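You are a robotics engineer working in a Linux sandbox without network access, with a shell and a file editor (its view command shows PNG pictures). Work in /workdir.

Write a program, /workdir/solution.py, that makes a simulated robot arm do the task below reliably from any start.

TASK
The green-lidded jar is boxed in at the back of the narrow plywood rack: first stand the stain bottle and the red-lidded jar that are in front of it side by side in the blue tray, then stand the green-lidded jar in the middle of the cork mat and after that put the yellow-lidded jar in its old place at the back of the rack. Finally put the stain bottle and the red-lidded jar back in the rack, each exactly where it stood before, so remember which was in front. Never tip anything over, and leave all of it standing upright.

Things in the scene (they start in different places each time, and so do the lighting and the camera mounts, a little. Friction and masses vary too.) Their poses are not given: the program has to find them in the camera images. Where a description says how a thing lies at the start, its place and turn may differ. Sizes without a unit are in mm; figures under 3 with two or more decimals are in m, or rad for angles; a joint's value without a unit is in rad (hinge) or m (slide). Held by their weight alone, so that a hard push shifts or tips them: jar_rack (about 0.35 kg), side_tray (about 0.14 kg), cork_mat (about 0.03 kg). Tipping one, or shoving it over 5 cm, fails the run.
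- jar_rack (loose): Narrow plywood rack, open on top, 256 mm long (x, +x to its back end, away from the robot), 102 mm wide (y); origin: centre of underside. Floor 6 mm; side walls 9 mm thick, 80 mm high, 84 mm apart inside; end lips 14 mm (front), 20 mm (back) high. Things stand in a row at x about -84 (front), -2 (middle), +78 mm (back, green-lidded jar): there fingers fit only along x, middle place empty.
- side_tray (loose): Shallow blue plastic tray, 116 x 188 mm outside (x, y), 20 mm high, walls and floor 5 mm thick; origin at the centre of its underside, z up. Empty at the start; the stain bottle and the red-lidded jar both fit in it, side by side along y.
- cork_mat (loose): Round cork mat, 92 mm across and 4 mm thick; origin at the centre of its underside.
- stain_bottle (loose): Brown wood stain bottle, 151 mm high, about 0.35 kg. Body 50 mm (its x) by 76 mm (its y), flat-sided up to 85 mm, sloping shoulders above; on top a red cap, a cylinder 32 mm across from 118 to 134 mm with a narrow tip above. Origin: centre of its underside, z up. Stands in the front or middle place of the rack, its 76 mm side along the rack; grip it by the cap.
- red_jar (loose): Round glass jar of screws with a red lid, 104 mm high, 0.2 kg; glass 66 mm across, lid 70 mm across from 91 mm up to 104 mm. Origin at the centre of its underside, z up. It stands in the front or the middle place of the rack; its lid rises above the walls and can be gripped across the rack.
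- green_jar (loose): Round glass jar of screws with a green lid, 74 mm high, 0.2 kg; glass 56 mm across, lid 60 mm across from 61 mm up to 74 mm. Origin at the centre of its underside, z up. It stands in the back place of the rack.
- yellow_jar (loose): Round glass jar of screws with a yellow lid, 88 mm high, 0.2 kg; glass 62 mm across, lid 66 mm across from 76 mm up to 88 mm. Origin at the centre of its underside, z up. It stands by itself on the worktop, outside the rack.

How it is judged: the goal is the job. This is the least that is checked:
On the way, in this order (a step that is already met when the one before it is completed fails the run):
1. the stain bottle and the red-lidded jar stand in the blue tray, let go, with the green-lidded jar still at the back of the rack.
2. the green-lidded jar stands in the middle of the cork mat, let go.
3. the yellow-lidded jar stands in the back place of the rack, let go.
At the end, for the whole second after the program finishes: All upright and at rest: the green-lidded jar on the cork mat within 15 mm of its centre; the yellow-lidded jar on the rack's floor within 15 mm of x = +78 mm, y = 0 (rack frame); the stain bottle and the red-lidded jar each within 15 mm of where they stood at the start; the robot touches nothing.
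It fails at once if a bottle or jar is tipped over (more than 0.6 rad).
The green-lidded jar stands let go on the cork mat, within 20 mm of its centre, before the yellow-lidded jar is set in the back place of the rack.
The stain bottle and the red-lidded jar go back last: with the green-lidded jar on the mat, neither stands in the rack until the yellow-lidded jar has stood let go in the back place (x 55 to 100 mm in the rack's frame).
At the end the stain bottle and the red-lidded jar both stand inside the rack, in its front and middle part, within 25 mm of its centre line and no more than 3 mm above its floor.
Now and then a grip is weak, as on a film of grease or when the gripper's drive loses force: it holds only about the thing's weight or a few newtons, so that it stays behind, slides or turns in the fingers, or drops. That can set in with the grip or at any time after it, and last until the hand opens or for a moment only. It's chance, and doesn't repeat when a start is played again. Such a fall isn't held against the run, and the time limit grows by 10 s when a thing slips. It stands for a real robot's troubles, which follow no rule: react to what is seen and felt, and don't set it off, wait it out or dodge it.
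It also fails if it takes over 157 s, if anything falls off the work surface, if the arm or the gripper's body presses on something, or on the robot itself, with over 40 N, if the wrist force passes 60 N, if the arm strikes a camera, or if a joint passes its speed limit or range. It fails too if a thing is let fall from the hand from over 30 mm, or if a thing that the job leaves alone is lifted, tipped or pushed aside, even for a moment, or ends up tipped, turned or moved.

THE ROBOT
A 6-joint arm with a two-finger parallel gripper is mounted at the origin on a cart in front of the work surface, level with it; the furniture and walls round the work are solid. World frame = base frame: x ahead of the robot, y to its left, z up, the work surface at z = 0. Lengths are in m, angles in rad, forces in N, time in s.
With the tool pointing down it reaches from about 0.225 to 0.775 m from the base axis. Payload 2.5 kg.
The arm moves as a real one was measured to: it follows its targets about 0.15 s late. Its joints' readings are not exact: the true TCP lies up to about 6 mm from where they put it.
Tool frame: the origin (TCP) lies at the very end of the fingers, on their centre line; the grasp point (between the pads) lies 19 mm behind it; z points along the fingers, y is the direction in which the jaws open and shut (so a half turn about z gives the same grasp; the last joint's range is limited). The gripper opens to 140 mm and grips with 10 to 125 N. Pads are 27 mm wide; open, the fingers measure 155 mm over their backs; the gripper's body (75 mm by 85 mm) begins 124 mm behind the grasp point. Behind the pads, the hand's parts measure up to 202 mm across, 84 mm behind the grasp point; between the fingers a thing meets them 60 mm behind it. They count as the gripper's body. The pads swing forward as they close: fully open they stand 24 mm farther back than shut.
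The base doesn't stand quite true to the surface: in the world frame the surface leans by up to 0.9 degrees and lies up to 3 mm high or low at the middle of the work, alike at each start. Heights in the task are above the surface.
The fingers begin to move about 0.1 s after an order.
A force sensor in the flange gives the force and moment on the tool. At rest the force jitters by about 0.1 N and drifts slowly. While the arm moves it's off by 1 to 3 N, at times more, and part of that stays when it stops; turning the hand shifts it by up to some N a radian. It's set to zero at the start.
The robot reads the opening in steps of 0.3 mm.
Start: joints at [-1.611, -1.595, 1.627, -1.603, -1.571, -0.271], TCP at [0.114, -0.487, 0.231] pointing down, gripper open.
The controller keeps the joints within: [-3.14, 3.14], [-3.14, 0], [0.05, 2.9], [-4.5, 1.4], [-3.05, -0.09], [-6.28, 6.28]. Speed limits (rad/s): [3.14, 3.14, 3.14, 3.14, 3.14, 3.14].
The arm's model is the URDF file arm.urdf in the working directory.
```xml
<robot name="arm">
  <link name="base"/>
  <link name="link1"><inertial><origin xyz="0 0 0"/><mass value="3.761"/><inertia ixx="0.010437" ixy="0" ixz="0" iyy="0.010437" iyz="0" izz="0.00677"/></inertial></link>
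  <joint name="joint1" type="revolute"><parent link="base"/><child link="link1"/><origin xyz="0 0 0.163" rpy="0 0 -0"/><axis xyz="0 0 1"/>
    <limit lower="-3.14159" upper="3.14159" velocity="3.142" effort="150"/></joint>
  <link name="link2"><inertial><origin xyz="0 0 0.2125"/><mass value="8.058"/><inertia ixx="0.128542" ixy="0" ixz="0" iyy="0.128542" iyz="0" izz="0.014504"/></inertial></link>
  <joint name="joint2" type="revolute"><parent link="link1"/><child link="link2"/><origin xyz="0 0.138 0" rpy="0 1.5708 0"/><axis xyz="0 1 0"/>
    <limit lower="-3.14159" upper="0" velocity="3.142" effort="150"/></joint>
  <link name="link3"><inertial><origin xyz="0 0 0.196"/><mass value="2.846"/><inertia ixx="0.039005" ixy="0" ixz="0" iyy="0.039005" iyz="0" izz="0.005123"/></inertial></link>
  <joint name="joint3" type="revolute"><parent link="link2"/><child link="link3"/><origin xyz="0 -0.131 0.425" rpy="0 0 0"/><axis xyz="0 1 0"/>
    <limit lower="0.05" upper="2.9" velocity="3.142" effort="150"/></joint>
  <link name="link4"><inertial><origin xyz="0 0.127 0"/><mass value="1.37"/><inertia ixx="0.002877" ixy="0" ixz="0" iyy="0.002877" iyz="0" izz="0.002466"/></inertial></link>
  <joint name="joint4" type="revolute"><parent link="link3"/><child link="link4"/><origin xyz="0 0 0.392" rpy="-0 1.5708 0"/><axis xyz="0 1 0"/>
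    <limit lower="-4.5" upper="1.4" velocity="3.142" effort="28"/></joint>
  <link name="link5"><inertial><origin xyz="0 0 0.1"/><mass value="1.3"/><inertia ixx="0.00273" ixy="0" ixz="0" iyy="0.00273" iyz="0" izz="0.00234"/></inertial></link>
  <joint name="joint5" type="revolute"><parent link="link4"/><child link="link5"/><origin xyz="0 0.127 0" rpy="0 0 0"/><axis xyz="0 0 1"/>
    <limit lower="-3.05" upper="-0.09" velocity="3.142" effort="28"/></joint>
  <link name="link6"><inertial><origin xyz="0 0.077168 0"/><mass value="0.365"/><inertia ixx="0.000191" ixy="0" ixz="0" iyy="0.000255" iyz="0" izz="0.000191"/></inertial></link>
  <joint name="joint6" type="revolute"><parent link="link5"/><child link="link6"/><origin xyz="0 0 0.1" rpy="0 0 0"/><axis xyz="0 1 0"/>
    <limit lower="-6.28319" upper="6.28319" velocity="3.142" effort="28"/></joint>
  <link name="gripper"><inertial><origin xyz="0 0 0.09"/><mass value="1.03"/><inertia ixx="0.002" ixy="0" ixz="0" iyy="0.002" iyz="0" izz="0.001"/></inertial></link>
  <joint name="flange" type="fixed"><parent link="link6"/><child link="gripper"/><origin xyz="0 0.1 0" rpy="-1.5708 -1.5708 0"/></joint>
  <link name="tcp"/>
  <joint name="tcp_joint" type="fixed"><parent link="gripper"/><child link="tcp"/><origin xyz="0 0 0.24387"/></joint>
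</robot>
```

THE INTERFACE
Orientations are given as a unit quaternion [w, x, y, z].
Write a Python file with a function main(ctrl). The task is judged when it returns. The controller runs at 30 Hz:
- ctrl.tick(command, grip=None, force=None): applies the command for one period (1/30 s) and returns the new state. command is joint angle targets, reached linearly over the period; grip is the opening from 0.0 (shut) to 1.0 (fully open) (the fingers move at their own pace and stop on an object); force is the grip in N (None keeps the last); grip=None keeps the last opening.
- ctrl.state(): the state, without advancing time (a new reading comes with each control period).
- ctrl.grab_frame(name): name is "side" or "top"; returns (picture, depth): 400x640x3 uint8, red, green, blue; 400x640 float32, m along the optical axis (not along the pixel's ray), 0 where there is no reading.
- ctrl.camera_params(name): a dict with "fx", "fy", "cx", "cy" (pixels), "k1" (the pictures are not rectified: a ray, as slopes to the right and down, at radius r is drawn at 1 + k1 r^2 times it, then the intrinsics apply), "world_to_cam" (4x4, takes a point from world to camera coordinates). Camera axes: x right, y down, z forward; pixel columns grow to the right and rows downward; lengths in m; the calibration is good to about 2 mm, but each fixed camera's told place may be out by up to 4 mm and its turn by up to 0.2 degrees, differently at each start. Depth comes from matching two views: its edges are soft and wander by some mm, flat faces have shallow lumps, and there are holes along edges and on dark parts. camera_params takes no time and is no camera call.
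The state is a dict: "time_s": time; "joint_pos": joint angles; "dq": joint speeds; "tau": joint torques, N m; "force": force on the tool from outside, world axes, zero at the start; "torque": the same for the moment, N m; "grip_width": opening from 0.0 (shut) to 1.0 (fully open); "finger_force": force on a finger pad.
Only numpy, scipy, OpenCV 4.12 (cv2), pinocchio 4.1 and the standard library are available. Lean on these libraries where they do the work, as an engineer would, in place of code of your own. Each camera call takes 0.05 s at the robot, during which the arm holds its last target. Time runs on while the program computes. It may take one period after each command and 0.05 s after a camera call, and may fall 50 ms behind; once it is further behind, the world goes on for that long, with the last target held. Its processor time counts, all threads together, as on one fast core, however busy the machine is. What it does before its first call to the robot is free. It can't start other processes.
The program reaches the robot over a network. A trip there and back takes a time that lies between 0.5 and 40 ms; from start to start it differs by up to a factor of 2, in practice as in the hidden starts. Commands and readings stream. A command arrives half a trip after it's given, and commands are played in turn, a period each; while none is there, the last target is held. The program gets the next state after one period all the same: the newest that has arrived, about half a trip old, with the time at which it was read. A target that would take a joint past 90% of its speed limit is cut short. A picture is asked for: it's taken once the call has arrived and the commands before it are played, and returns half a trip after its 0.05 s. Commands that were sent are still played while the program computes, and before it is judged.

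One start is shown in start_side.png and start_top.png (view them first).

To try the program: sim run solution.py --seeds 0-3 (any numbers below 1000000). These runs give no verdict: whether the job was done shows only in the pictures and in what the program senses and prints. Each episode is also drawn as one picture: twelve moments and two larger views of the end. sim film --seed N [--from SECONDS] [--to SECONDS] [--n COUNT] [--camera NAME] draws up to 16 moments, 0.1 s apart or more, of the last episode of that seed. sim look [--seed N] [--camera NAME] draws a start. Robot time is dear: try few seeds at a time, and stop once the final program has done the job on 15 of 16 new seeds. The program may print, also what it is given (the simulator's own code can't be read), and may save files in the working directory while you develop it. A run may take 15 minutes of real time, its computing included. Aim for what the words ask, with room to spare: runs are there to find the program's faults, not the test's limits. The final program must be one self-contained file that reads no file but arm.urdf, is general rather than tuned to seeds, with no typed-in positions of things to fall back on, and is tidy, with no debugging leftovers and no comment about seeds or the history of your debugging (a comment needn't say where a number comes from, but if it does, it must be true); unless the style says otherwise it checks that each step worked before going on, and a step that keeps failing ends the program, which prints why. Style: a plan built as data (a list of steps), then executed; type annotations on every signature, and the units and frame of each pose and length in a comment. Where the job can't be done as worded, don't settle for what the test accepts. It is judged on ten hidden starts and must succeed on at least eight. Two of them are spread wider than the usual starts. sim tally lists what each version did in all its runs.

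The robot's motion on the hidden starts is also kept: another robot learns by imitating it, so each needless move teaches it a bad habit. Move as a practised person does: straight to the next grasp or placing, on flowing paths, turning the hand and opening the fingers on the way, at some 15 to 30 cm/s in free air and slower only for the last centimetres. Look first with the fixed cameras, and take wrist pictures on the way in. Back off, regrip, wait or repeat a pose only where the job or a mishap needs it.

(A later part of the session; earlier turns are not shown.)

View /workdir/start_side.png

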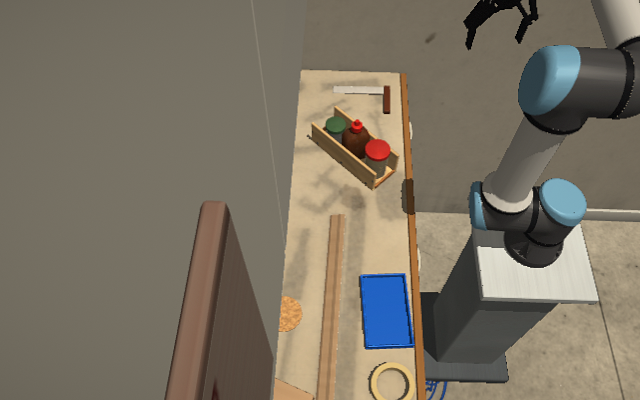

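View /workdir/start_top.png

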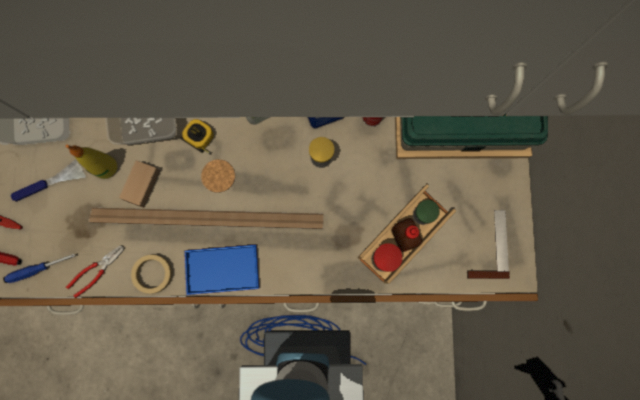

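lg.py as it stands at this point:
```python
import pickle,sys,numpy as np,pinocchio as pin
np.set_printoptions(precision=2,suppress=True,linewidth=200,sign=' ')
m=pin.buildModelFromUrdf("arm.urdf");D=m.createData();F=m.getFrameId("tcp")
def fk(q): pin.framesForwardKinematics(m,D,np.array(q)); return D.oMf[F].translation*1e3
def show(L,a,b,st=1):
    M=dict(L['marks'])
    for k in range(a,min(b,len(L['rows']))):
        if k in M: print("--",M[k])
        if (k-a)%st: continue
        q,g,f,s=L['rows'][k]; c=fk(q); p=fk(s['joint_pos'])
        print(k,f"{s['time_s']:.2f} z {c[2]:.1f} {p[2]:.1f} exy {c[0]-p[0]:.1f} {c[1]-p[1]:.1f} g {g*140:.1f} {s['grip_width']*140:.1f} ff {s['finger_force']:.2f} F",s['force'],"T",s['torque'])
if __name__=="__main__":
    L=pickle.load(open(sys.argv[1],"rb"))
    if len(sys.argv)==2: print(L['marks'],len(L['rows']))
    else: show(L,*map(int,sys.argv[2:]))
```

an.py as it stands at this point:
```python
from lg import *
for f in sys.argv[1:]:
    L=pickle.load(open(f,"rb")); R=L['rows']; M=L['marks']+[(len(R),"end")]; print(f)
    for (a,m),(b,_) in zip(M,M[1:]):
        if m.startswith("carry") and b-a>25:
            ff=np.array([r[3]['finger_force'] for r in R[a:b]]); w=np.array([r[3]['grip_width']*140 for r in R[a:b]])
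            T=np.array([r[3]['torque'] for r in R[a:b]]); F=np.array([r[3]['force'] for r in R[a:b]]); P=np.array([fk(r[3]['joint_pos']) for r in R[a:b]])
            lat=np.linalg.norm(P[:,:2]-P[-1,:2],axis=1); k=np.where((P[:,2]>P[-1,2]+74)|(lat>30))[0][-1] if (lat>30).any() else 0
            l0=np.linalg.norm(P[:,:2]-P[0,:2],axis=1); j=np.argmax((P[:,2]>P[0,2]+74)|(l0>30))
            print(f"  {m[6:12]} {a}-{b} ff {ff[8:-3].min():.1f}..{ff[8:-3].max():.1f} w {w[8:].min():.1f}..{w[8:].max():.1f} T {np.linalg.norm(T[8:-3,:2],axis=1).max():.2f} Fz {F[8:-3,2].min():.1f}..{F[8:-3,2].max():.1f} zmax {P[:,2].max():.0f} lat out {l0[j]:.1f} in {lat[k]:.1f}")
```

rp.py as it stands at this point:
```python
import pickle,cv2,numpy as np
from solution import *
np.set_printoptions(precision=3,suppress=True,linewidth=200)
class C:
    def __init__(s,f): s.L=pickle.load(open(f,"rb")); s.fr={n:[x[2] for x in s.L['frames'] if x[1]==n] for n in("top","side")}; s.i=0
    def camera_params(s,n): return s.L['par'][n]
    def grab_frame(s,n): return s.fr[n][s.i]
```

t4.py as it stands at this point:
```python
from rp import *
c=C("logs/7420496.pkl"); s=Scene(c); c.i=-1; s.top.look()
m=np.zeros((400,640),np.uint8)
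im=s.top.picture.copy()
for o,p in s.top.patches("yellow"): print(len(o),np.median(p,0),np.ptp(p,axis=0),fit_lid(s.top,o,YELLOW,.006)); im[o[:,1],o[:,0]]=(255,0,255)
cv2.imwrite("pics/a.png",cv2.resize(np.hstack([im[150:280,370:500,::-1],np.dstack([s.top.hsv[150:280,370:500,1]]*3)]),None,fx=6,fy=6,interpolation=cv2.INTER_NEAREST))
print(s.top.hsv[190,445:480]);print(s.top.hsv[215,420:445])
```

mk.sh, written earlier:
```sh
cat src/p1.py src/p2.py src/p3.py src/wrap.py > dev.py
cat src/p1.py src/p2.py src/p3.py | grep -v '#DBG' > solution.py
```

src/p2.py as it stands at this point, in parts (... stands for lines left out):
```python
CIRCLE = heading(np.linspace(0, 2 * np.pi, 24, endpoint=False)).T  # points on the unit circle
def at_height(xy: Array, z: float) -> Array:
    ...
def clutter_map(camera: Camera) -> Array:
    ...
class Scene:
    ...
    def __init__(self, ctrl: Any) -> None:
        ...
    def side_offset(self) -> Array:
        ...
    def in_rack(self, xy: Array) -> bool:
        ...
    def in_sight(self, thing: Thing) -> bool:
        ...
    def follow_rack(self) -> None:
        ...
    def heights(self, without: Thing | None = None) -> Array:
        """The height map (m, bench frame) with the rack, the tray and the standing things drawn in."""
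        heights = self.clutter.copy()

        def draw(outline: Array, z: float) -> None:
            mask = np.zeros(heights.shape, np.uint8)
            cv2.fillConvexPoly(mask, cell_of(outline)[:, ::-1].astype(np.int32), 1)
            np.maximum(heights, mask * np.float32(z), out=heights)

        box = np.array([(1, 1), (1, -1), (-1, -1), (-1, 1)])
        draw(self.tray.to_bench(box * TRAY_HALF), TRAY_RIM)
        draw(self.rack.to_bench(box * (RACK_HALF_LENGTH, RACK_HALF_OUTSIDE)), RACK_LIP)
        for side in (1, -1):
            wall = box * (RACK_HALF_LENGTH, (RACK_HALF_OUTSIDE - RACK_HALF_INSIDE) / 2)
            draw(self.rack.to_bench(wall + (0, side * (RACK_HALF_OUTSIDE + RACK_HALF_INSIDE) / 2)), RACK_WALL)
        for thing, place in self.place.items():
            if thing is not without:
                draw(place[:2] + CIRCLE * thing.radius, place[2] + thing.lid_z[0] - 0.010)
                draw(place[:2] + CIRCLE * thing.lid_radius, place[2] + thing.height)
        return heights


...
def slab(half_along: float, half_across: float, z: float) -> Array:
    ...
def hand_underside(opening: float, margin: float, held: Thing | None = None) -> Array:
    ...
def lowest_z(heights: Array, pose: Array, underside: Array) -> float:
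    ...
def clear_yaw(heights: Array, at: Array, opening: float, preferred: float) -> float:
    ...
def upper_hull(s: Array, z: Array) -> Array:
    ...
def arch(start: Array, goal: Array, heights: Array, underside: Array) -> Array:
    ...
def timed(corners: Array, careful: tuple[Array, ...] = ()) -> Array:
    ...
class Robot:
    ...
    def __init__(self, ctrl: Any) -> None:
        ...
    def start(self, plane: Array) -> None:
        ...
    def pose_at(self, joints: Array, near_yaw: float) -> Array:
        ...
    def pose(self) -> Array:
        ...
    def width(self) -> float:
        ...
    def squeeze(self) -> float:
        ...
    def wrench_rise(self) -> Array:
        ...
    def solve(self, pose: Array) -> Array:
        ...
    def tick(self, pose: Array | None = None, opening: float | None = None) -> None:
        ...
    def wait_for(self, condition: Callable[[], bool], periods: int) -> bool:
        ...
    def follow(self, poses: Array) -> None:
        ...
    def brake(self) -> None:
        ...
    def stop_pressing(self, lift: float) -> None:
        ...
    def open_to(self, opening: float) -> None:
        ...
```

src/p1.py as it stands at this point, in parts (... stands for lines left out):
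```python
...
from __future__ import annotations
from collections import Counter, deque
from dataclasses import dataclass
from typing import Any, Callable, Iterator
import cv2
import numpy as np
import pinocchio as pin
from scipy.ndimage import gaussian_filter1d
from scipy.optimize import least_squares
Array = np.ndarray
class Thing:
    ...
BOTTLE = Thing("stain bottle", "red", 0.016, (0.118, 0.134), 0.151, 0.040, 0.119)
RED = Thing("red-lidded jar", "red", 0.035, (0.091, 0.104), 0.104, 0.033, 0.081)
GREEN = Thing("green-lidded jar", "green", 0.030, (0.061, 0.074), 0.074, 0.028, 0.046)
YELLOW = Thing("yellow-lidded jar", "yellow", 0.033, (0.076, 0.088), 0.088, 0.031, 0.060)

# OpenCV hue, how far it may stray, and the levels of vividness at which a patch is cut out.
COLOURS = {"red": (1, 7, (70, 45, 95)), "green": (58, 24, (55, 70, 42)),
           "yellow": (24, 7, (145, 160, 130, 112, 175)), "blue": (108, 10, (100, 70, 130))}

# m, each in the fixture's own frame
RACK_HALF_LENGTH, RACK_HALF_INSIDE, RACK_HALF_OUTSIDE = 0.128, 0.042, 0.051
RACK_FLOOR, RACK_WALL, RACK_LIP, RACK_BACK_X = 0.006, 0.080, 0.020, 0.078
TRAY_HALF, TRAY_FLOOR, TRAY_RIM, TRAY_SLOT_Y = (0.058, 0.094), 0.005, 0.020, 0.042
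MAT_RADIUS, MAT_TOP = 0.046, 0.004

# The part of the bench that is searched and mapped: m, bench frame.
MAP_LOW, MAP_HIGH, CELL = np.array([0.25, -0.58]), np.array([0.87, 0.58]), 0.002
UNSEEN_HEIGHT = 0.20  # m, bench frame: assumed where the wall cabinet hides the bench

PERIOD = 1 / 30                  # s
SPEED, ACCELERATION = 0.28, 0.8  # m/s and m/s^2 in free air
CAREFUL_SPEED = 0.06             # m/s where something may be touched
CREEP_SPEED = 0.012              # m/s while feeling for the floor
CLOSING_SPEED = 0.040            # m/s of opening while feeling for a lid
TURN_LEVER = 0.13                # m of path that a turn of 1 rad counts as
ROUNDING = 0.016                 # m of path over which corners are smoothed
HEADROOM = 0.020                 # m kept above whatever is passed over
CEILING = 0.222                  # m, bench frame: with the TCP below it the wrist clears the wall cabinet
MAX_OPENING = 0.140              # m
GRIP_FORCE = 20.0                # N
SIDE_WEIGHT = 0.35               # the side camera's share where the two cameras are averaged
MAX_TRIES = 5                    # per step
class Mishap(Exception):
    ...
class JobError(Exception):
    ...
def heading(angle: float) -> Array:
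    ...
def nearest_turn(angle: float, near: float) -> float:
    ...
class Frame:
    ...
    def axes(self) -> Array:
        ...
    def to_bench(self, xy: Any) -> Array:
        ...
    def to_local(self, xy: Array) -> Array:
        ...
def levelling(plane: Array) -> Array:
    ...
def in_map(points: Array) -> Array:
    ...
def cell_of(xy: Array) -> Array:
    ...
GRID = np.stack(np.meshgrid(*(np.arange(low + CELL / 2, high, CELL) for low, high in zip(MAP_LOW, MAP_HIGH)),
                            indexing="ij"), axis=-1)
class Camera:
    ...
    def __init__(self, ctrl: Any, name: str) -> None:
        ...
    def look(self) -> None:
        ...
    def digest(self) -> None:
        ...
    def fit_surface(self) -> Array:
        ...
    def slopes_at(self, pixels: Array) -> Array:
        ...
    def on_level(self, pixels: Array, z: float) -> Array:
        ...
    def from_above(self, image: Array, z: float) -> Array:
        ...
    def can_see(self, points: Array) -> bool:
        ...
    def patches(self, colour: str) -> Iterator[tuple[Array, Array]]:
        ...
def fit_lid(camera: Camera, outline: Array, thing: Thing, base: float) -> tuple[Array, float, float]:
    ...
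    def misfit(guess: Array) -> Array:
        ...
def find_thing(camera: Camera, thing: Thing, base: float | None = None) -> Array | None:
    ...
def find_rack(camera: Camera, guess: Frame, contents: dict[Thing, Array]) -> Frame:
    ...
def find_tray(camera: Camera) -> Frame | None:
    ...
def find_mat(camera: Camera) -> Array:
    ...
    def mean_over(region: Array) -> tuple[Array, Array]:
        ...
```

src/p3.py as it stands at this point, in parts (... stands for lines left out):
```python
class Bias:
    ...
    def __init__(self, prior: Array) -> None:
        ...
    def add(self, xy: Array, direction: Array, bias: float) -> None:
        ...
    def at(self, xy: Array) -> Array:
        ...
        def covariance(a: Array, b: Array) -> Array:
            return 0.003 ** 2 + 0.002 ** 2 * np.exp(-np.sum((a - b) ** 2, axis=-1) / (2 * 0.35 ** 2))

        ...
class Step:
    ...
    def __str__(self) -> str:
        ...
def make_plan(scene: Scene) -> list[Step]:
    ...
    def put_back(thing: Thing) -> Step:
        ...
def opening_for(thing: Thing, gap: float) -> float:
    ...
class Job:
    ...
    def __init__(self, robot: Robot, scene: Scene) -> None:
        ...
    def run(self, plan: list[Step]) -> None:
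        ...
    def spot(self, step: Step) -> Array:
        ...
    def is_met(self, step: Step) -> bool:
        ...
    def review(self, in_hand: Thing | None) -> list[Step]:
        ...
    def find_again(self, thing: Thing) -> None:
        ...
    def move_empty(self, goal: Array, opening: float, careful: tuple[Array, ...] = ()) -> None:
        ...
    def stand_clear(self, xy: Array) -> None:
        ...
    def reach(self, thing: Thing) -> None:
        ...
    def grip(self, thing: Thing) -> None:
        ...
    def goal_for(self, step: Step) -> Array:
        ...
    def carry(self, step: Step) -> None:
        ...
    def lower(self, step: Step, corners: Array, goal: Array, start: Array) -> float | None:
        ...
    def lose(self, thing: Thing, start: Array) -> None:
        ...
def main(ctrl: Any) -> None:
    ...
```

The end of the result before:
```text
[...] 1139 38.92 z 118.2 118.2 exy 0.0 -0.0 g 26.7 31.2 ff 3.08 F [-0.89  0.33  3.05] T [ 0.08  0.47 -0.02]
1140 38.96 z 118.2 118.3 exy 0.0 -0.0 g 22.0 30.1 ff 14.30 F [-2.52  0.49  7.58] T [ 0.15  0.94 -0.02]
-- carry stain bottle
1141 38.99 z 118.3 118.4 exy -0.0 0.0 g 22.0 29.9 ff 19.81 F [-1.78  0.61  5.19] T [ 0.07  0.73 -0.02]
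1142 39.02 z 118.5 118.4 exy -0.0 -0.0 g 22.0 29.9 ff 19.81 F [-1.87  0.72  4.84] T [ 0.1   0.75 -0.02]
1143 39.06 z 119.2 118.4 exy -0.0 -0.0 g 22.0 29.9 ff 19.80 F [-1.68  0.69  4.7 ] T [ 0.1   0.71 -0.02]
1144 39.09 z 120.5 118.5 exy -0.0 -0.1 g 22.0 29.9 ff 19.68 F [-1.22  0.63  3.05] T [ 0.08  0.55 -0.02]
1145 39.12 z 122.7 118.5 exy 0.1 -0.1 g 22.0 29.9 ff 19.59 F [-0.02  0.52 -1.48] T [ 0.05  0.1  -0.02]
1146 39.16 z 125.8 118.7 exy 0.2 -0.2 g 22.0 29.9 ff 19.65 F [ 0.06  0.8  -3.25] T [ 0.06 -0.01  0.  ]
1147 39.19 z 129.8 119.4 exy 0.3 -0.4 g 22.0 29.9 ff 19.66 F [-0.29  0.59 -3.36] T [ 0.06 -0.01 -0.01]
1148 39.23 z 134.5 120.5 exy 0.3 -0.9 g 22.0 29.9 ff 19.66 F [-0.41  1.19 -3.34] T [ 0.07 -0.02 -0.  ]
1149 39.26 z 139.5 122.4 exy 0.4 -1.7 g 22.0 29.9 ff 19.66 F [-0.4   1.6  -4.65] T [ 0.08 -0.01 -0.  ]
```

```bash
cd /workdir; python3 lg.py logs/8782367.pkl 778 785| cut -c1-110; python3 - <<'E'
s=open('src/p2.py').read()
a=s.index("        draw(self.rack.to_bench(box * (RACK_HALF_LENGTH, RACK_HALF_OUTSIDE)), RACK_LIP)"); b=s.index("        for thing, place in self.place.items():\n            if thing is not")
s=s[:a]+"        draw(self.rack.to_bench(box * (RACK_HALF_LENGTH, RACK_HALF_OUTSIDE)), RACK_WALL)  # entered only from above\n"+s[b:]
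open('src/p2.py','w').write(s)
s=open('src/p1.py').read()
s=s.replace("RACK_WALL, RACK_LIP, RACK_BACK_X = 0.006, 0.080, 0.020,","RACK_WALL, RACK_BACK_X = 0.006, 0.080,").replace("ROUNDING = 0.016","ROUNDING = 0.013")
open('src/p1.py','w').write(s)
s=open('src/p3.py').read()
s=s.replace("0.003 ** 2 + 0.002 ** 2","0.0025 ** 2 + 0.003 ** 2")
open('src/p3.py','w').write(s)
E
sh mk.sh; cat > go.sh <<'E'
sim run ${2:-dev.py} --seeds $1 > out.txt; grep -v "^      \. \|drawn\|printed" out.txt | sed 's/peaks.*limit)//'; cat out.txt >> all.txt
E
sh go.sh 14-21; python3 an.py $(grep -o "logs/.*pkl" out.txt)
```

```text
778 26.76 z 157.4 157.1 exy -6.7 -43.4 g 56.0 65.0 ff 20.66 F [ 1.64  3.4  -4.02] T [ 0.12 -0.03  0.01]
779 26.79 z 157.3 157.1 exy -6.4 -41.4 g 56.0 65.0 ff 20.66 F [ 1.15  3.64 -2.61] T [ 0.09 -0.01  0.02]
780 26.82 z 156.9 157.2 exy -6.0 -38.8 g 56.0 65.0 ff 20.66 F [ 1.53  3.2  -3.74] T [ 0.05 -0.01  0.01]
781 26.86 z 156.0 157.2 exy -5.5 -35.6 g 56.0 65.0 ff 20.34 F [ 0.25  3.79 -1.27] T [ 0.01 -0.01  0.02]
782 26.89 z 154.7 157.1 exy -4.9 -31.9 g 56.0 64.7 ff 23.86 F [-1.46  3.67 -1.49] T [-0.1   0.03  0.01]
783 26.93 z 152.7 156.8 exy -4.3 -27.9 g 56.0 64.7 ff 23.86 F [ 0.27  2.76 -1.09] T [-0.07 -0.    0.  ]
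784 26.96 z 150.3 156.4 exy -3.6 -23.7 g 56.0 64.7 ff 23.86 F [-0.02  3.61 -1.72] T [-0.09  0.    0.02]
seed 14: ran (44.67 s, 0.23 s of it while the program computed)
  : {'wrist_N': 17.82, 'joint_speed': 0.46}
    done: everything was seen standing in its place
    log logs/797640.pkl
seed 15: ran (45.14 s, 0.4 s of it while the program computed)
  : {'wrist_N': 18.27, 'joint_speed': 0.37}
    done: everything was seen standing in its place
    log logs/921281.pkl
seed 16: ran (46.22 s, 0.47 s of it while the program computed)
  : {'wrist_N': 17.54, 'joint_speed': 0.39}
    green-lidded jar to the mat: it stayed behind
    done: everything was seen standing in its place
    log logs/948779.pkl
seed 17: ran (50.61 s, 0.36 s of it while the program computed)
  : {'wrist_N': 16.45, 'joint_speed': 0.36}
    green-lidded jar to the mat: it stayed behind
    done: everything was seen standing in its place
    log logs/984250.pkl
seed 18: ran (46.89 s, 0.47 s of it while the program computed)
  : {'wrist_N': 16.35, 'joint_speed': 0.32}
    done: everything was seen standing in its place
    log logs/1556317.pkl
seed 19: ran (47.94 s, 0.44 s of it while the program computed)
  : {'wrist_N': 18.03, 'joint_speed': 0.32}
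    done: everything was seen standing in its place
    log logs/1617710.pkl
seed 20: ran (1.44 s)
  : {'wrist_N': 0.03, 'joint_speed': 0.0}
    stopped: the green-lidded jar isn't seen
    log logs/1024195.pkl
seed 21: ran (47.92 s, 0.41 s of it while the program computed)
  : {'wrist_N': 18.38, 'joint_speed': 0.36}
    done: everything was seen standing in its place
    log logs/1651690.pkl
8 run
logs/797640.pkl
  red-li 110-196 ff 20.8..20.8 w 68.6..68.6 T 0.26 Fz -5.8..-1.0 zmax 177 lat out 2.7 in 31.4
  stain  307-399 ff 19.6..19.7 w 29.6..29.9 T 0.26 Fz -4.5..0.2 zmax 218 lat out 2.3 in 1.5
  green- 513-594 ff 20.4..20.4 w 58.9..58.9 T 0.25 Fz -5.1..-0.8 zmax 143 lat out 2.0 in 33.1
  yellow 695-813 ff 20.7..20.7 w 64.7..65.0 T 0.28 Fz -5.7..-1.3 zmax 157 lat out 35.1 in 1.7
  stain  921-1020 ff 19.6..19.7 w 29.6..29.6 T 0.26 Fz -5.8..-0.7 zmax 219 lat out 1.1 in 1.4
  red-li 1127-1218 ff 20.8..20.8 w 68.6..68.6 T 0.29 Fz -4.6..-0.3 zmax 177 lat out 36.0 in 2.0
logs/921281.pkl
  stain  115-202 ff 20.6..20.7 w 29.6..29.6 T 0.31 Fz -7.0..-1.4 zmax 217 lat out 2.3 in 30.3
  red-li 314-401 ff 20.7..20.7 w 68.6..68.6 T 0.25 Fz -3.6..0.9 zmax 180 lat out 2.2 in 33.2
  green- 516-618 ff 20.4..20.4 w 58.9..58.9 T 0.30 Fz -4.5..0.2 zmax 145 lat out 1.9 in 30.5
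  yellow 699-818 ff 20.5..20.5 w 64.7..64.7 T 0.27 Fz -3.8..1.2 zmax 159 lat out 35.4 in 1.8
  red-li 928-1020 ff 20.7..20.7 w 68.6..68.6 T 0.24 Fz -3.1..0.8 zmax 180 lat out 35.6 in 1.7
  stain  1129-1220 ff 19.7..19.7 w 29.6..29.6 T 0.31 Fz -5.7..-0.3 zmax 217 lat out 35.2 in 1.9
logs/948779.pkl
  stain  111-190 ff 20.0..20.0 w 29.3..29.3 T 0.30 Fz -6.1..-0.8 zmax 221 lat out 2.5 in 36.1
  red-li 298-388 ff 20.6..20.7 w 68.6..68.6 T 0.22 Fz -4.4..0.2 zmax 211 lat out 3.0 in 0.4
  green- 572-660 ff 20.4..20.4 w 58.6..58.9 T 0.35 Fz -4.4..-0.4 zmax 150 lat out 2.3 in 35.3
  yellow 747-858 ff 20.6..20.6 w 64.7..64.7 T 0.37 Fz -5.4..0.6 zmax 164 lat out 35.2 in 1.9
  red-li 962-1060 ff 20.7..20.7 w 68.6..68.6 T 0.24 Fz -4.1..1.6 zmax 210 lat out 0.6 in 2.4
  stain  1163-1250 ff 19.5..19.5 w 29.3..29.3 T 0.31 Fz -5.9..-1.2 zmax 221 lat out 36.7 in 2.3
logs/984250.pkl
  red-li 103-201 ff 20.7..20.7 w 68.6..68.6 T 0.27 Fz -4.1..0.7 zmax 210 lat out 0.7 in 36.1
  stain  321-422 ff 19.5..19.6 w 29.3..29.3 T 0.33 Fz -6.5..-1.4 zmax 224 lat out 2.4 in 1.0
  green- 627-712 ff 20.4..20.5 w 58.9..58.9 T 0.31 Fz -5.3..0.5 zmax 148 lat out 2.6 in 35.4
  yellow 811-933 ff 20.6..20.6 w 64.7..64.7 T 0.30 Fz -4.2..0.8 zmax 163 lat out 34.6 in 1.8
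  stain  1052-1160 ff 19.5..19.6 w 29.3..29.3 T 0.33 Fz -6.2..-0.7 zmax 224 lat out 1.0 in 1.7
  red-li 1277-1385 ff 20.7..20.7 w 68.6..68.6 T 0.26 Fz -3.8..1.1 zmax 211 lat out 36.7 in 0.9
logs/1556317.pkl
  red-li 104-195 ff 20.7..20.7 w 68.9..68.9 T 0.26 Fz -4.4..-0.5 zmax 176 lat out 2.5 in 37.1
  stain  310-409 ff 19.1..19.2 w 29.9..29.9 T 0.28 Fz -6.1..-0.8 zmax 218 lat out 2.7 in 1.9
  green- 526-609 ff 20.4..20.5 w 58.9..58.9 T 0.26 Fz -4.8..-1.2 zmax 142 lat out 2.5 in 30.3
  yellow 718-843 ff 20.6..20.6 w 65.0..65.0 T 0.25 Fz -3.9..-0.1 zmax 157 lat out 37.2 in 1.8
  stain  957-1061 ff 19.5..19.6 w 29.9..29.9 T 0.29 Fz -5.8..-1.2 zmax 218 lat out 0.6 in 1.6
  red-li 1173-1269 ff 20.7..20.7 w 68.6..68.9 T 0.25 Fz -4.4..0.1 zmax 176 lat out 36.7 in 2.1
logs/1617710.pkl
  stain  107-206 ff 19.7..19.8 w 29.6..29.6 T 0.30 Fz -6.5..-1.6 zmax 219 lat out 2.1 in 35.5
  red-li 329-428 ff 20.7..20.8 w 68.6..68.6 T 0.23 Fz -6.4..-0.3 zmax 179 lat out 2.3 in 35.0
  green- 554-644 ff 20.3..20.3 w 58.9..58.9 T 0.24 Fz -4.4..0.8 zmax 144 lat out 1.8 in 32.5
  yellow 737-852 ff 20.6..20.6 w 64.7..65.0 T 0.25 Fz -4.9..-0.5 zmax 158 lat out 34.6 in 1.7
  red-li 972-1074 ff 20.7..20.8 w 68.6..68.6 T 0.25 Fz -4.3..-0.8 zmax 179 lat out 34.8 in 1.9
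  stain  1194-1298 ff 19.7..19.7 w 29.6..29.6 T 0.31 Fz -7.0..-1.4 zmax 219 lat out 34.8 in 1.4
logs/1024195.pkl
logs/1651690.pkl
  stain  111-206 ff 19.6..19.8 w 29.3..29.3 T 0.32 Fz -6.3..-0.6 zmax 225 lat out 1.9 in 35.4
  red-li 327-422 ff 20.6..20.7 w 68.6..68.6 T 0.27 Fz -4.1..0.9 zmax 185 lat out 2.5 in 35.3
  green- 542-670 ff 20.3..20.3 w 58.9..58.9 T 0.27 Fz -4.4..0.9 zmax 156 lat out 1.9 in 31.1
  yellow 756-869 ff 20.6..20.6 w 64.7..64.7 T 0.28 Fz -3.8..0.8 zmax 164 lat out 34.1 in 2.0
  red-li 984-1082 ff 20.6..20.6 w 68.6..68.6 T 0.24 Fz -4.1..1.1 zmax 185 lat out 35.0 in 1.9
  stain  1198-1298 ff 19.5..19.5 w 29.3..29.3 T 0.33 Fz -5.8..-1.3 zmax 225 lat out 34.9 in 1.4
```

```bash
cd /workdir; python3 lg.py logs/948779.pkl; python3 lg.py logs/948779.pkl 498 575| cut -c1-110; python3 lg.py logs/984250.pkl; python3 lg.py logs/984250.pkl 540 572 | cut -c1-110
cat > t4.py <<'E'
from rp import *
c=C("logs/1024195.pkl"); top=Camera(c,"top")
im=top.picture.copy()
for o,p in top.patches("green"): print(len(o),np.median(p,0),np.ptp(p,axis=0),fit_lid(top,o,GREEN,.006)); im[o[:,1],o[:,0]]=(255,0,255)
w=np.s_[100:280,370:550]
cv2.imwrite("pics/a.png",cv2.resize(np.hstack([im[w][...,::-1],top.picture[w][...,::-1]]),None,fx=4,fy=4,interpolation=cv2.INTER_NEAREST))
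E
python3 t4.py
```

View /workdir/pics/a.png

```text
[(0, 'reach stain bottle'), (74, 'grip stain bottle'), (111, 'carry stain bottle'), (190, 'open'), (197, 'reach red-lidded jar'), (269, 'grip red-lidded jar'), (298, 'carry red-lidded jar'), (388, 'open'), (394, 'reach green-lidded jar'), (467, 'grip green-lidded jar'), (496, 'carry green-lidded jar'), (510, 'lost'), (521, 'reach green-lidded jar'), (545, 'grip green-lidded jar'), (572, 'carry green-lidded jar'), (660, 'open'), (666, 'reach yellow-lidded jar'), (717, 'grip yellow-lidded jar'), (747, 'carry yellow-lidded jar'), (858, 'open'), (864, 'reach red-lidded jar'), (938, 'grip red-lidded jar'), (962, 'carry red-lidded jar'), (1060, 'open'), (1066, 'reach stain bottle'), (1138, 'grip stain bottle'), (1163, 'carry stain bottle'), (1250, 'open')] 1313
498 17.38 z 57.6 57.0 exy 0.1 -0.2 g 50.0 58.9 ff 20.14 F [-3.82  2.32  1.61] T [ 0.26  0.25  0.1 ]
499 17.42 z 59.0 57.0 exy 0.0 -0.1 g 50.0 58.9 ff 20.23 F [-3.89  2.81  2.54] T [ 0.45  0.36  0.1 ]
500 17.45 z 61.1 57.0 exy 0.0 -0.1 g 50.0 58.9 ff 20.08 F [-3.29  2.61  0.19] T [ 0.31  0.24  0.1 ]
501 17.48 z 64.2 57.1 exy 0.1 -0.1 g 50.0 58.6 ff 20.30 F [-3.4   2.18 -1.95] T [ 0.13  0.11  0.09]
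502 17.52 z 68.2 57.6 exy 0.1 -0.1 g 50.0 58.6 ff 20.30 F [-2.8   1.55 -2.18] T [ 0.11  0.08  0.1 ]
503 17.55 z 73.1 58.6 exy 0.1 -0.1 g 50.0 58.6 ff 20.30 F [-2.91  1.71 -2.53] T [ 0.07  0.1   0.1 ]
504 17.58 z 78.9 60.3 exy 0.1 -0.1 g 50.0 58.6 ff 20.30 F [-3.14  1.6  -3.05] T [ 0.04  0.12  0.12]
505 17.62 z 85.6 62.7 exy 0.1 -0.0 g 50.0 58.6 ff 20.30 F [-3.78  1.73 -3.27] T [ 0.04  0.11  0.1 ]
506 17.65 z 93.1 65.8 exy 0.0 -0.0 g 50.0 58.6 ff 20.29 F [-1.55  2.12 -3.1 ] T [ 0.04  0.07  0.07]
507 17.68 z 101.3 69.8 exy -0.0 0.0 g 50.0 58.3 ff 20.28 F [-2.47  1.96 -3.05] T [ 0.07  0.11  0.1 ]
508 17.72 z 109.6 74.7 exy -0.1 0.1 g 50.0 58.0 ff 20.26 F [-2.09  2.31 -3.28] T [ 0.07  0.15  0.1 ]
509 17.75 z 117.5 80.3 exy -0.1 0.2 g 50.0 54.4 ff 0.00 F [-0.52  0.86 -1.14] T [-0.07 -0.05  0.09]
-- lost
510 17.78 z 123.4 86.9 exy -0.2 0.3 g 50.0 50.5 ff 0.00 F [-2.57  2.62 -0.35] T [ 0.1   0.15  0.1 ]
511 17.82 z 127.4 94.0 exy -0.3 0.4 g 50.0 49.9 ff 0.00 F [-2.91  1.73  0.5 ] T [ 0.08  0.13  0.08]
512 17.85 z 129.4 101.3 exy -0.4 0.4 g 50.0 49.9 ff 0.00 F [-2.72  1.74  0.18] T [ 0.07  0.16  0.09]
513 17.88 z 129.4 108.3 exy -0.5 0.5 g 88.0 49.9 ff 0.00 F [-2.62  1.16  0.73] T [ 0.06  0.14  0.09]
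514 17.92 z 129.4 114.4 exy -0.5 0.5 g 88.0 49.9 ff 0.00 F [-3.28  0.84  1.85] T [ 0.08  0.16  0.09]
515 17.95 z 129.4 119.3 exy -0.6 0.5 g 88.0 49.9 ff 0.00 F [-2.3   1.03  1.88] T [ 0.06  0.14  0.08]
516 17.98 z 129.4 122.9 exy -0.5 0.5 g 88.0 50.8 ff 0.00 F [-3.75  0.91  1.53] T [ 0.08  0.15  0.09]
517 18.02 z 129.4 125.2 exy -0.4 0.4 g 88.0 58.0 ff 0.00 F [-4.12  0.82  1.46] T [ 0.09  0.16  0.1 ]
518 18.05 z 129.4 126.7 exy -0.3 0.3 g 88.0 66.1 ff 0.00 F [-3.94  1.86  0.73] T [ 0.1   0.16  0.09]
519 18.08 z 129.4 127.7 exy -0.2 0.2 g 88.0 74.5 ff 0.00 F [-3.86  1.49  0.66] T [ 0.12  0.15  0.08]
520 18.12 z 129.4 128.3 exy -0.2 0.1 g 88.0 82.9 ff 0.00 F [-3.18  1.82  0.63] T [ 0.12  0.15  0.09]
-- reach green-lidded jar
521 18.15 z 129.3 128.7 exy -0.1 0.1 g 88.0 87.3 ff 0.00 F [-3.05  1.54  0.76] T [ 0.13  0.14  0.09]
522 18.18 z 129.1 128.9 exy -0.1 0.1 g 88.0 87.9 ff 0.00 F [-2.89  1.34  0.58] T [ 0.1   0.16  0.09]
523 18.22 z 128.4 129.1 exy -0.0 0.0 g 88.0 87.9 ff 0.00 F [-3.1   1.49  0.06] T [ 0.09  0.15  0.1 ]
524 18.25 z 127.1 129.2 exy -0.0 0.0 g 88.0 87.9 ff 0.00 F [-2.87  1.43  0.14] T [ 0.09  0.14  0.09]
525 18.28 z 124.9 129.1 exy -0.0 0.0 g 88.0 87.9 ff 0.00 F [-3.08  1.41  0.37] T [ 0.11  0.15  0.09]
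526 18.32 z 121.8 128.9 exy 0.0 -0.0 g 88.0 87.9 ff 0.00 F [-2.95  1.52  0.66] T [ 0.1   0.15  0.09]
527 18.35 z 117.8 128.3 exy 0.0 -0.0 g 88.0 87.9 ff 0.00 F [-2.88  1.5   0.85] T [ 0.1   0.14  0.09]
528 18.38 z 112.9 127.2 exy 0.0 -0.0 g 88.0 87.9 ff 0.00 F [-2.52  1.77  1.59] T [ 0.12  0.16  0.1 ]
529 18.42 z 107.2 125.5 exy 0.0 -0.1 g 88.0 87.9 ff 0.00 F [-2.53  1.46  2.26] T [ 0.1   0.13  0.1 ]
530 18.45 z 100.6 123.2 exy -0.0 -0.0 g 88.0 87.9 ff 0.00 F [-3.36  1.79  1.43] T [ 0.13  0.15  0.11]
531 18.48 z 93.6 120.0 exy -0.0 -0.0 g 88.0 87.9 ff 0.00 F [-3.86  1.79  1.58] T [ 0.11  0.14  0.09]
532 18.52 z 86.7 116.0 exy -0.0 -0.0 g 88.0 87.9 ff 0.00 F [-3.55  1.89  1.65] T [ 0.12  0.13  0.08]
533 18.55 z 80.6 111.2 exy -0.0 -0.0 g 88.0 87.9 ff 0.00 F [-2.49  1.08  1.37] T [ 0.07  0.14  0.09]
534 18.58 z 75.3 105.7 exy -0.1 -0.0 g 88.0 87.9 ff 0.00 F [-1.56  1.52  1.99] T [ 0.09  0.14  0.09]
535 18.62 z 70.9 99.7 exy -0.0 -0.0 g 88.0 87.9 ff 0.00 F [-0.94  1.19  2.76] T [ 0.11  0.13  0.1 ]
536 18.65 z 67.3 93.7 exy -0.0 -0.0 g 88.0 87.9 ff 0.00 F [-1.61  1.94  0.83] T [ 0.11  0.11  0.08]
537 18.68 z 64.6 87.8 exy 0.0 -0.1 g 88.0 87.9 ff 0.00 F [-2.9   2.53  0.01] T [ 0.11  0.14  0.09]
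538 18.72 z 62.3 82.4 exy 0.1 -0.1 g 88.0 87.9 ff 0.00 F [-3.56  1.23 -0.84] T [ 0.07  0.14  0.1 ]
539 18.75 z 60.4 77.5 exy 0.1 -0.1 g 88.0 87.9 ff 0.00 F [-4.27  0.78 -1.21] T [ 0.09  0.14  0.1 ]
540 18.78 z 58.7 73.3 exy 0.2 -0.1 g 88.0 87.9 ff 0.00 F [-3.45  0.43 -0.93] T [ 0.09  0.13  0.1 ]
541 18.82 z 57.6 69.7 exy 0.2 -0.2 g 88.0 87.9 ff 0.00 F [-3.77  0.91  0.84] T [ 0.11  0.16  0.1 ]
542 18.85 z 56.9 66.6 exy 0.2 -0.1 g 88.0 87.9 ff 0.00 F [-3.92  0.69 -0.18] T [ 0.08  0.12  0.08]
543 18.88 z 56.7 64.0 exy 0.2 -0.1 g 88.0 87.9 ff 0.00 F [-3.53  0.78 -0.33] T [ 0.08  0.15  0.09]
544 18.92 z 56.7 61.9 exy 0.1 -0.1 g 88.0 87.9 ff 0.00 F [-3.83  1.53  0.24] T [ 0.11  0.16  0.1 ]
-- grip green-lidded jar
545 19.03 z 56.7 57.9 exy 0.1 -0.1 g 88.0 87.9 ff 0.00 F [-3.24  1.77 -0.48] T [ 0.11  0.16  0.09]
546 19.07 z 56.7 57.5 exy 0.1 -0.1 g 86.7 87.9 ff 0.00 F [-3.59  1.96 -0.33] T [ 0.11  0.14  0.09]
547 19.10 z 56.7 57.2 exy 0.1 -0.1 g 85.3 87.9 ff 0.00 F [-3.67  1.59  0.02] T [ 0.11  0.15  0.09]
548 19.13 z 56.7 57.0 exy 0.0 -0.0 g 84.0 87.9 ff 0.00 F [-3.36  1.74  0.32] T [ 0.11  0.15  0.09]
549 19.17 z 56.7 56.9 exy 0.0 -0.0 g 82.7 87.3 ff 0.00 F [-3.26  1.48 -0.08] T [ 0.1   0.14  0.1 ]
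550 19.20 z 56.7 56.8 exy 0.0 -0.0 g 81.3 86.2 ff 0.00 F [-3.34  1.56  0.11] T [ 0.11  0.15  0.11]
551 19.23 z 56.7 56.8 exy 0.0 -0.0 g 80.0 84.8 ff 0.00 F [-3.3   1.53  0.19] T [ 0.1   0.15  0.1 ]
552 19.27 z 56.7 56.8 exy 0.0 -0.0 g 78.7 83.4 ff 0.00 F [-3.32  1.73  0.15] T [ 0.1   0.15  0.1 ]
553 19.30 z 56.7 56.7 exy 0.0 -0.0 g 77.3 82.3 ff 0.00 F [-3.32  1.79  0.19] T [ 0.11  0.15  0.1 ]
554 19.33 z 56.7 56.7 exy 0.0 -0.0 g 76.0 80.9 ff 0.00 F [-3.5   1.66  0.1 ] T [ 0.1   0.14  0.09]
555 19.37 z 56.7 56.7 exy 0.0 -0.0 g 74.7 79.5 ff 0.00 F [-3.34  1.7   0.45] T [ 0.1   0.15  0.1 ]
556 19.40 z 56.7 56.7 exy 0.0 -0.0 g 73.3 78.1 ff 0.00 F [-3.3   1.71  0.22] T [ 0.1   0.15  0.11]
557 19.43 z 56.7 56.7 exy -0.0 -0.0 g 72.0 76.7 ff 0.00 F [-3.38  1.82  0.23] T [ 0.11  0.15  0.1 ]
558 19.47 z 56.7 56.7 exy -0.0 0.0 g 70.7 75.6 ff 0.00 F [-3.33  1.64  0.29] T [ 0.11  0.14  0.11]
559 19.50 z 56.7 56.7 exy 0.0 -0.0 g 69.3 74.2 ff 0.00 F [-3.54  1.82  0.27] T [ 0.11  0.14  0.1 ]
560 19.53 z 56.7 56.7 exy 0.0 -0.0 g 68.0 72.8 ff 0.00 F [-3.05  1.75  0.28] T [ 0.11  0.15  0.1 ]
561 19.57 z 56.7 56.7 exy 0.0 0.0 g 66.7 71.4 ff 0.00 F [-3.22  1.91  0.18] T [ 0.11  0.15  0.11]
562 19.60 z 56.7 56.7 exy 0.0 0.0 g 65.3 70.0 ff 0.00 F [-3.41  1.62  0.28] T [ 0.1   0.16  0.11]
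563 19.63 z 56.7 56.7 exy -0.0 0.0 g 64.0 68.9 ff 0.00 F [-3.34  1.74  0.14] T [ 0.11  0.15  0.1 ]
564 19.67 z 56.7 56.7 exy -0.0 0.0 g 62.7 67.5 ff 0.00 F [-3.4   1.86  0.18] T [ 0.12  0.14  0.1 ]
565 19.70 z 56.7 56.7 exy 0.0 0.0 g 61.3 66.1 ff 0.00 F [-3.27  1.86  0.34] T [ 0.1   0.15  0.11]
566 19.73 z 56.7 56.7 exy -0.0 0.0 g 60.0 64.7 ff 0.00 F [-3.39  1.74  0.06] T [ 0.1   0.15  0.1 ]
567 19.77 z 56.7 56.7 exy 0.0 0.0 g 58.7 63.6 ff 0.00 F [-3.28  1.83  0.31] T [ 0.12  0.14  0.1 ]
568 19.80 z 56.7 56.7 exy -0.0 0.0 g 57.3 62.2 ff 0.00 F [-3.09  1.91  0.16] T [ 0.1   0.15  0.11]
569 19.83 z 56.7 56.7 exy -0.0 0.0 g 56.0 60.8 ff 0.00 F [-3.34  1.76  0.06] T [ 0.1   0.14  0.1 ]
570 19.87 z 56.7 56.7 exy 0.0 -0.0 g 54.7 59.7 ff 4.87 F [-4.93  4.34  4.94] T [ 0.65  0.54  0.1 ]
571 19.90 z 56.7 56.9 exy -0.0 0.0 g 50.0 58.9 ff 19.79 F [-4.17  2.8   6.97] T [ 0.59  0.58  0.1 ]
-- carry green-lidded jar
572 19.93 z 56.7 56.9 exy -0.1 0.0 g 50.0 58.9 ff 20.03 F [-3.56  2.21  2.96] T [ 0.35  0.37  0.09]
573 19.97 z 57.0 56.9 exy -0.1 0.0 g 50.0 58.9 ff 20.03 F [-3.55  2.21  2.98] T [ 0.36  0.36  0.09]
574 20.00 z 57.6 56.9 exy -0.1 0.0 g 50.0 58.9 ff 20.03 F [-3.57  2.43  2.63] T [ 0.35  0.35  0.1 ]
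[(0, 'reach red-lidded jar'), (69, 'grip red-lidded jar'), (103, 'carry red-lidded jar'), (201, 'open'), (207, 'reach stain bottle'), (294, 'grip stain bottle'), (321, 'carry stain bottle'), (422, 'open'), (429, 'reach green-lidded jar'), (517, 'grip green-lidded jar'), (547, 'carry green-lidded jar'), (562, 'lost'), (573, 'reach green-lidded jar'), (598, 'grip green-lidded jar'), (627, 'carry green-lidded jar'), (712, 'open'), (718, 'reach yellow-lidded jar'), (781, 'grip yellow-lidded jar'), (811, 'carry yellow-lidded jar'), (933, 'open'), (939, 'reach stain bottle'), (1027, 'grip stain bottle'), (1052, 'carry stain bottle'), (1160, 'open'), (1167, 'reach red-lidded jar'), (1253, 'grip red-lidded jar'), (1277, 'carry red-lidded jar'), (1385, 'open')] 1448
540 18.68 z 55.5 55.5 exy 1.5 -2.1 g 61.3 62.2 ff 1.13 F [ 2.08 -0.56  2.03] T [-0.38 -0.24 -0.07]
541 18.72 z 55.5 55.5 exy 1.5 -2.1 g 61.3 61.4 ff 0.00 F [ 1.16 -0.1   0.95] T [ 0.08  0.07 -0.06]
542 18.75 z 55.5 55.5 exy 1.2 -1.8 g 58.7 61.4 ff 0.00 F [ 1.24 -0.14  0.93] T [ 0.07  0.08 -0.04]
543 18.78 z 55.5 55.5 exy 0.9 -1.3 g 50.0 61.4 ff 0.00 F [ 1.87 -0.56  0.89] T [ 0.05  0.06 -0.06]
544 18.82 z 55.5 55.5 exy 0.7 -0.9 g 50.0 61.4 ff 0.26 F [ 0.86  0.16  0.9 ] T [ 0.21  0.19 -0.05]
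545 18.85 z 55.5 55.5 exy 0.5 -0.7 g 50.0 60.5 ff 1.63 F [-1.23  3.62  3.22] T [ 1.24  0.86 -0.06]
546 18.88 z 55.5 55.6 exy 0.3 -0.4 g 50.0 58.9 ff 20.18 F [ 0.57  1.49  5.86] T [ 0.74  0.63 -0.06]
-- carry green-lidded jar
547 18.92 z 55.5 55.7 exy 0.1 -0.2 g 50.0 58.9 ff 20.30 F [ 1.15  0.64  3.1 ] T [ 0.37  0.31 -0.06]
548 18.95 z 55.7 55.7 exy 0.1 -0.1 g 50.0 58.9 ff 20.29 F [ 0.93  0.65  3.11] T [ 0.38  0.34 -0.07]
549 18.98 z 56.4 55.7 exy 0.0 -0.1 g 50.0 58.9 ff 20.28 F [ 0.93  0.69  3.02] T [ 0.36  0.31 -0.06]
550 19.02 z 57.7 55.7 exy 0.0 -0.1 g 50.0 58.9 ff 20.23 F [ 1.22  0.53  2.23] T [ 0.32  0.27 -0.06]
551 19.05 z 59.9 55.7 exy 0.0 -0.1 g 50.0 58.9 ff 20.12 F [ 1.67  0.2  -0.3 ] T [ 0.12  0.07 -0.07]
552 19.08 z 63.0 55.9 exy 0.1 -0.1 g 50.0 58.9 ff 20.28 F [ 2.15 -0.52 -2.26] T [-0.01 -0.01 -0.06]
553 19.12 z 67.0 56.4 exy 0.1 -0.1 g 50.0 58.9 ff 20.28 F [ 2.02 -0.61 -2.55] T [-0.02 -0.   -0.04]
554 19.15 z 71.9 57.4 exy 0.1 -0.1 g 50.0 58.9 ff 20.28 F [ 2.76 -0.68 -1.9 ] T [-0.02  0.01 -0.06]
555 19.18 z 77.7 59.0 exy 0.2 -0.1 g 50.0 58.6 ff 20.28 F [ 2.61 -1.28 -2.38] T [-0.03  0.02 -0.07]
556 19.22 z 84.3 61.4 exy 0.2 -0.1 g 50.0 58.6 ff 20.27 F [ 2.57 -0.71 -2.66] T [-0.04  0.03 -0.08]
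557 19.25 z 91.8 64.6 exy 0.2 -0.0 g 50.0 58.6 ff 20.27 F [ 1.81 -0.51 -2.17] T [-0.01  0.   -0.06]
558 19.28 z 100.0 68.6 exy 0.1 0.0 g 50.0 58.3 ff 20.25 F [ 1.41 -0.85 -1.26] T [-0.    0.   -0.06]
559 19.32 z 108.4 73.4 exy 0.1 0.1 g 50.0 58.0 ff 20.25 F [ 1.68  0.63 -2.09] T [ 0.04  0.07 -0.07]
560 19.35 z 116.3 79.1 exy 0.1 0.1 g 50.0 57.5 ff 19.94 F [ 1.32  0.22 -3.1 ] T [ 0.05  0.06 -0.07]
561 19.38 z 123.4 85.7 exy -0.0 0.4 g 50.0 50.8 ff 0.00 F [ 3.   -1.33 -0.23] T [-0.05 -0.05 -0.08]
-- lost
562 19.42 z 128.7 92.8 exy -0.1 0.5 g 50.0 49.9 ff 0.00 F [ 1.27 -0.77  0.03] T [ 0.06  0.1  -0.07]
563 19.45 z 132.2 100.1 exy -0.1 0.6 g 50.0 49.9 ff 0.00 F [ 0.94 -0.83  0.89] T [ 0.03  0.07 -0.07]
564 19.48 z 134.0 107.4 exy -0.2 0.6 g 50.0 49.9 ff 0.00 F [ 2.46 -0.06 -0.36] T [ 0.04  0.07 -0.06]
565 19.52 z 134.0 114.2 exy -0.3 0.6 g 88.0 49.9 ff 0.00 F [ 2.6  -1.    1.32] T [ 0.05  0.07 -0.05]
566 19.55 z 134.0 120.0 exy -0.4 0.6 g 88.0 49.9 ff 0.00 F [ 2.04 -1.3   1.26] T [ 0.04  0.07 -0.05]
567 19.58 z 134.0 124.7 exy -0.4 0.6 g 88.0 49.9 ff 0.00 F [ 2.35 -1.51  2.7 ] T [ 0.06  0.06 -0.06]
568 19.62 z 134.0 128.0 exy -0.4 0.5 g 88.0 50.8 ff 0.00 F [ 2.64 -0.25  1.96] T [ 0.07  0.07 -0.07]
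569 19.65 z 134.0 130.2 exy -0.3 0.4 g 88.0 58.0 ff 0.00 F [ 2.73 -0.5   0.78] T [ 0.04  0.1  -0.07]
570 19.68 z 134.0 131.6 exy -0.3 0.3 g 88.0 66.1 ff 0.00 F [ 2.56 -0.27  0.98] T [ 0.06  0.09 -0.07]
571 19.72 z 134.0 132.5 exy -0.2 0.2 g 88.0 74.5 ff 0.00 F [ 2.2  -0.27  0.56] T [ 0.06  0.09 -0.07]
58 [ 0.56  -0.426  0.077] [0.054 0.053 0.04 ] (array([ 0.561, -0.425]), np.float64(0.02474342966345962), 0.7758620689655172)
181 [ 0.742 -0.325  0.12 ] [0.064 0.167 0.088] (array([ 0.759, -0.33 ]), np.float64(0.044023962640707126), 0.23756906077348067)
256 [ 0.737 -0.533  0.123] [0.068 0.116 0.05 ] (array([ 0.762, -0.547]), np.float64(0.04503941721239815), 0.1875)
58 [ 0.56  -0.426  0.077] [0.054 0.053 0.04 ] (array([ 0.561, -0.425]), np.float64(0.02474342966345962), 0.7758620689655172)
25 [ 0.705 -0.562  0.136] [0.007 0.026 0.021] (array([ 0.724, -0.588]), np.float64(0.00755965895139397), 0.48)
56 [ 0.715 -0.535  0.147] [0.013 0.07  0.018] (array([ 0.869, -0.569]), np.float64(0.13439310161532497), 0.5)
160 [ 0.743 -0.31   0.122] [0.064 0.118 0.087] (array([ 0.751, -0.315]), np.float64(0.033885378087873945), 0.25)
61 [ 0.752 -0.553  0.115] [0.034 0.05  0.042] (array([ 0.767, -0.571]), np.float64(0.01874899247083691), 0.6065573770491803)
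58 [ 0.56  -0.426  0.077] [0.054 0.053 0.04 ] (array([ 0.561, -0.425]), np.float64(0.02474342966345962), 0.7758620689655172)
344 [ 0.729 -0.43   0.123] [0.082 0.313 0.281] (array([26.909, -0.4  ]), np.float64(26.194056842114584), 0.39244186046511625)
```

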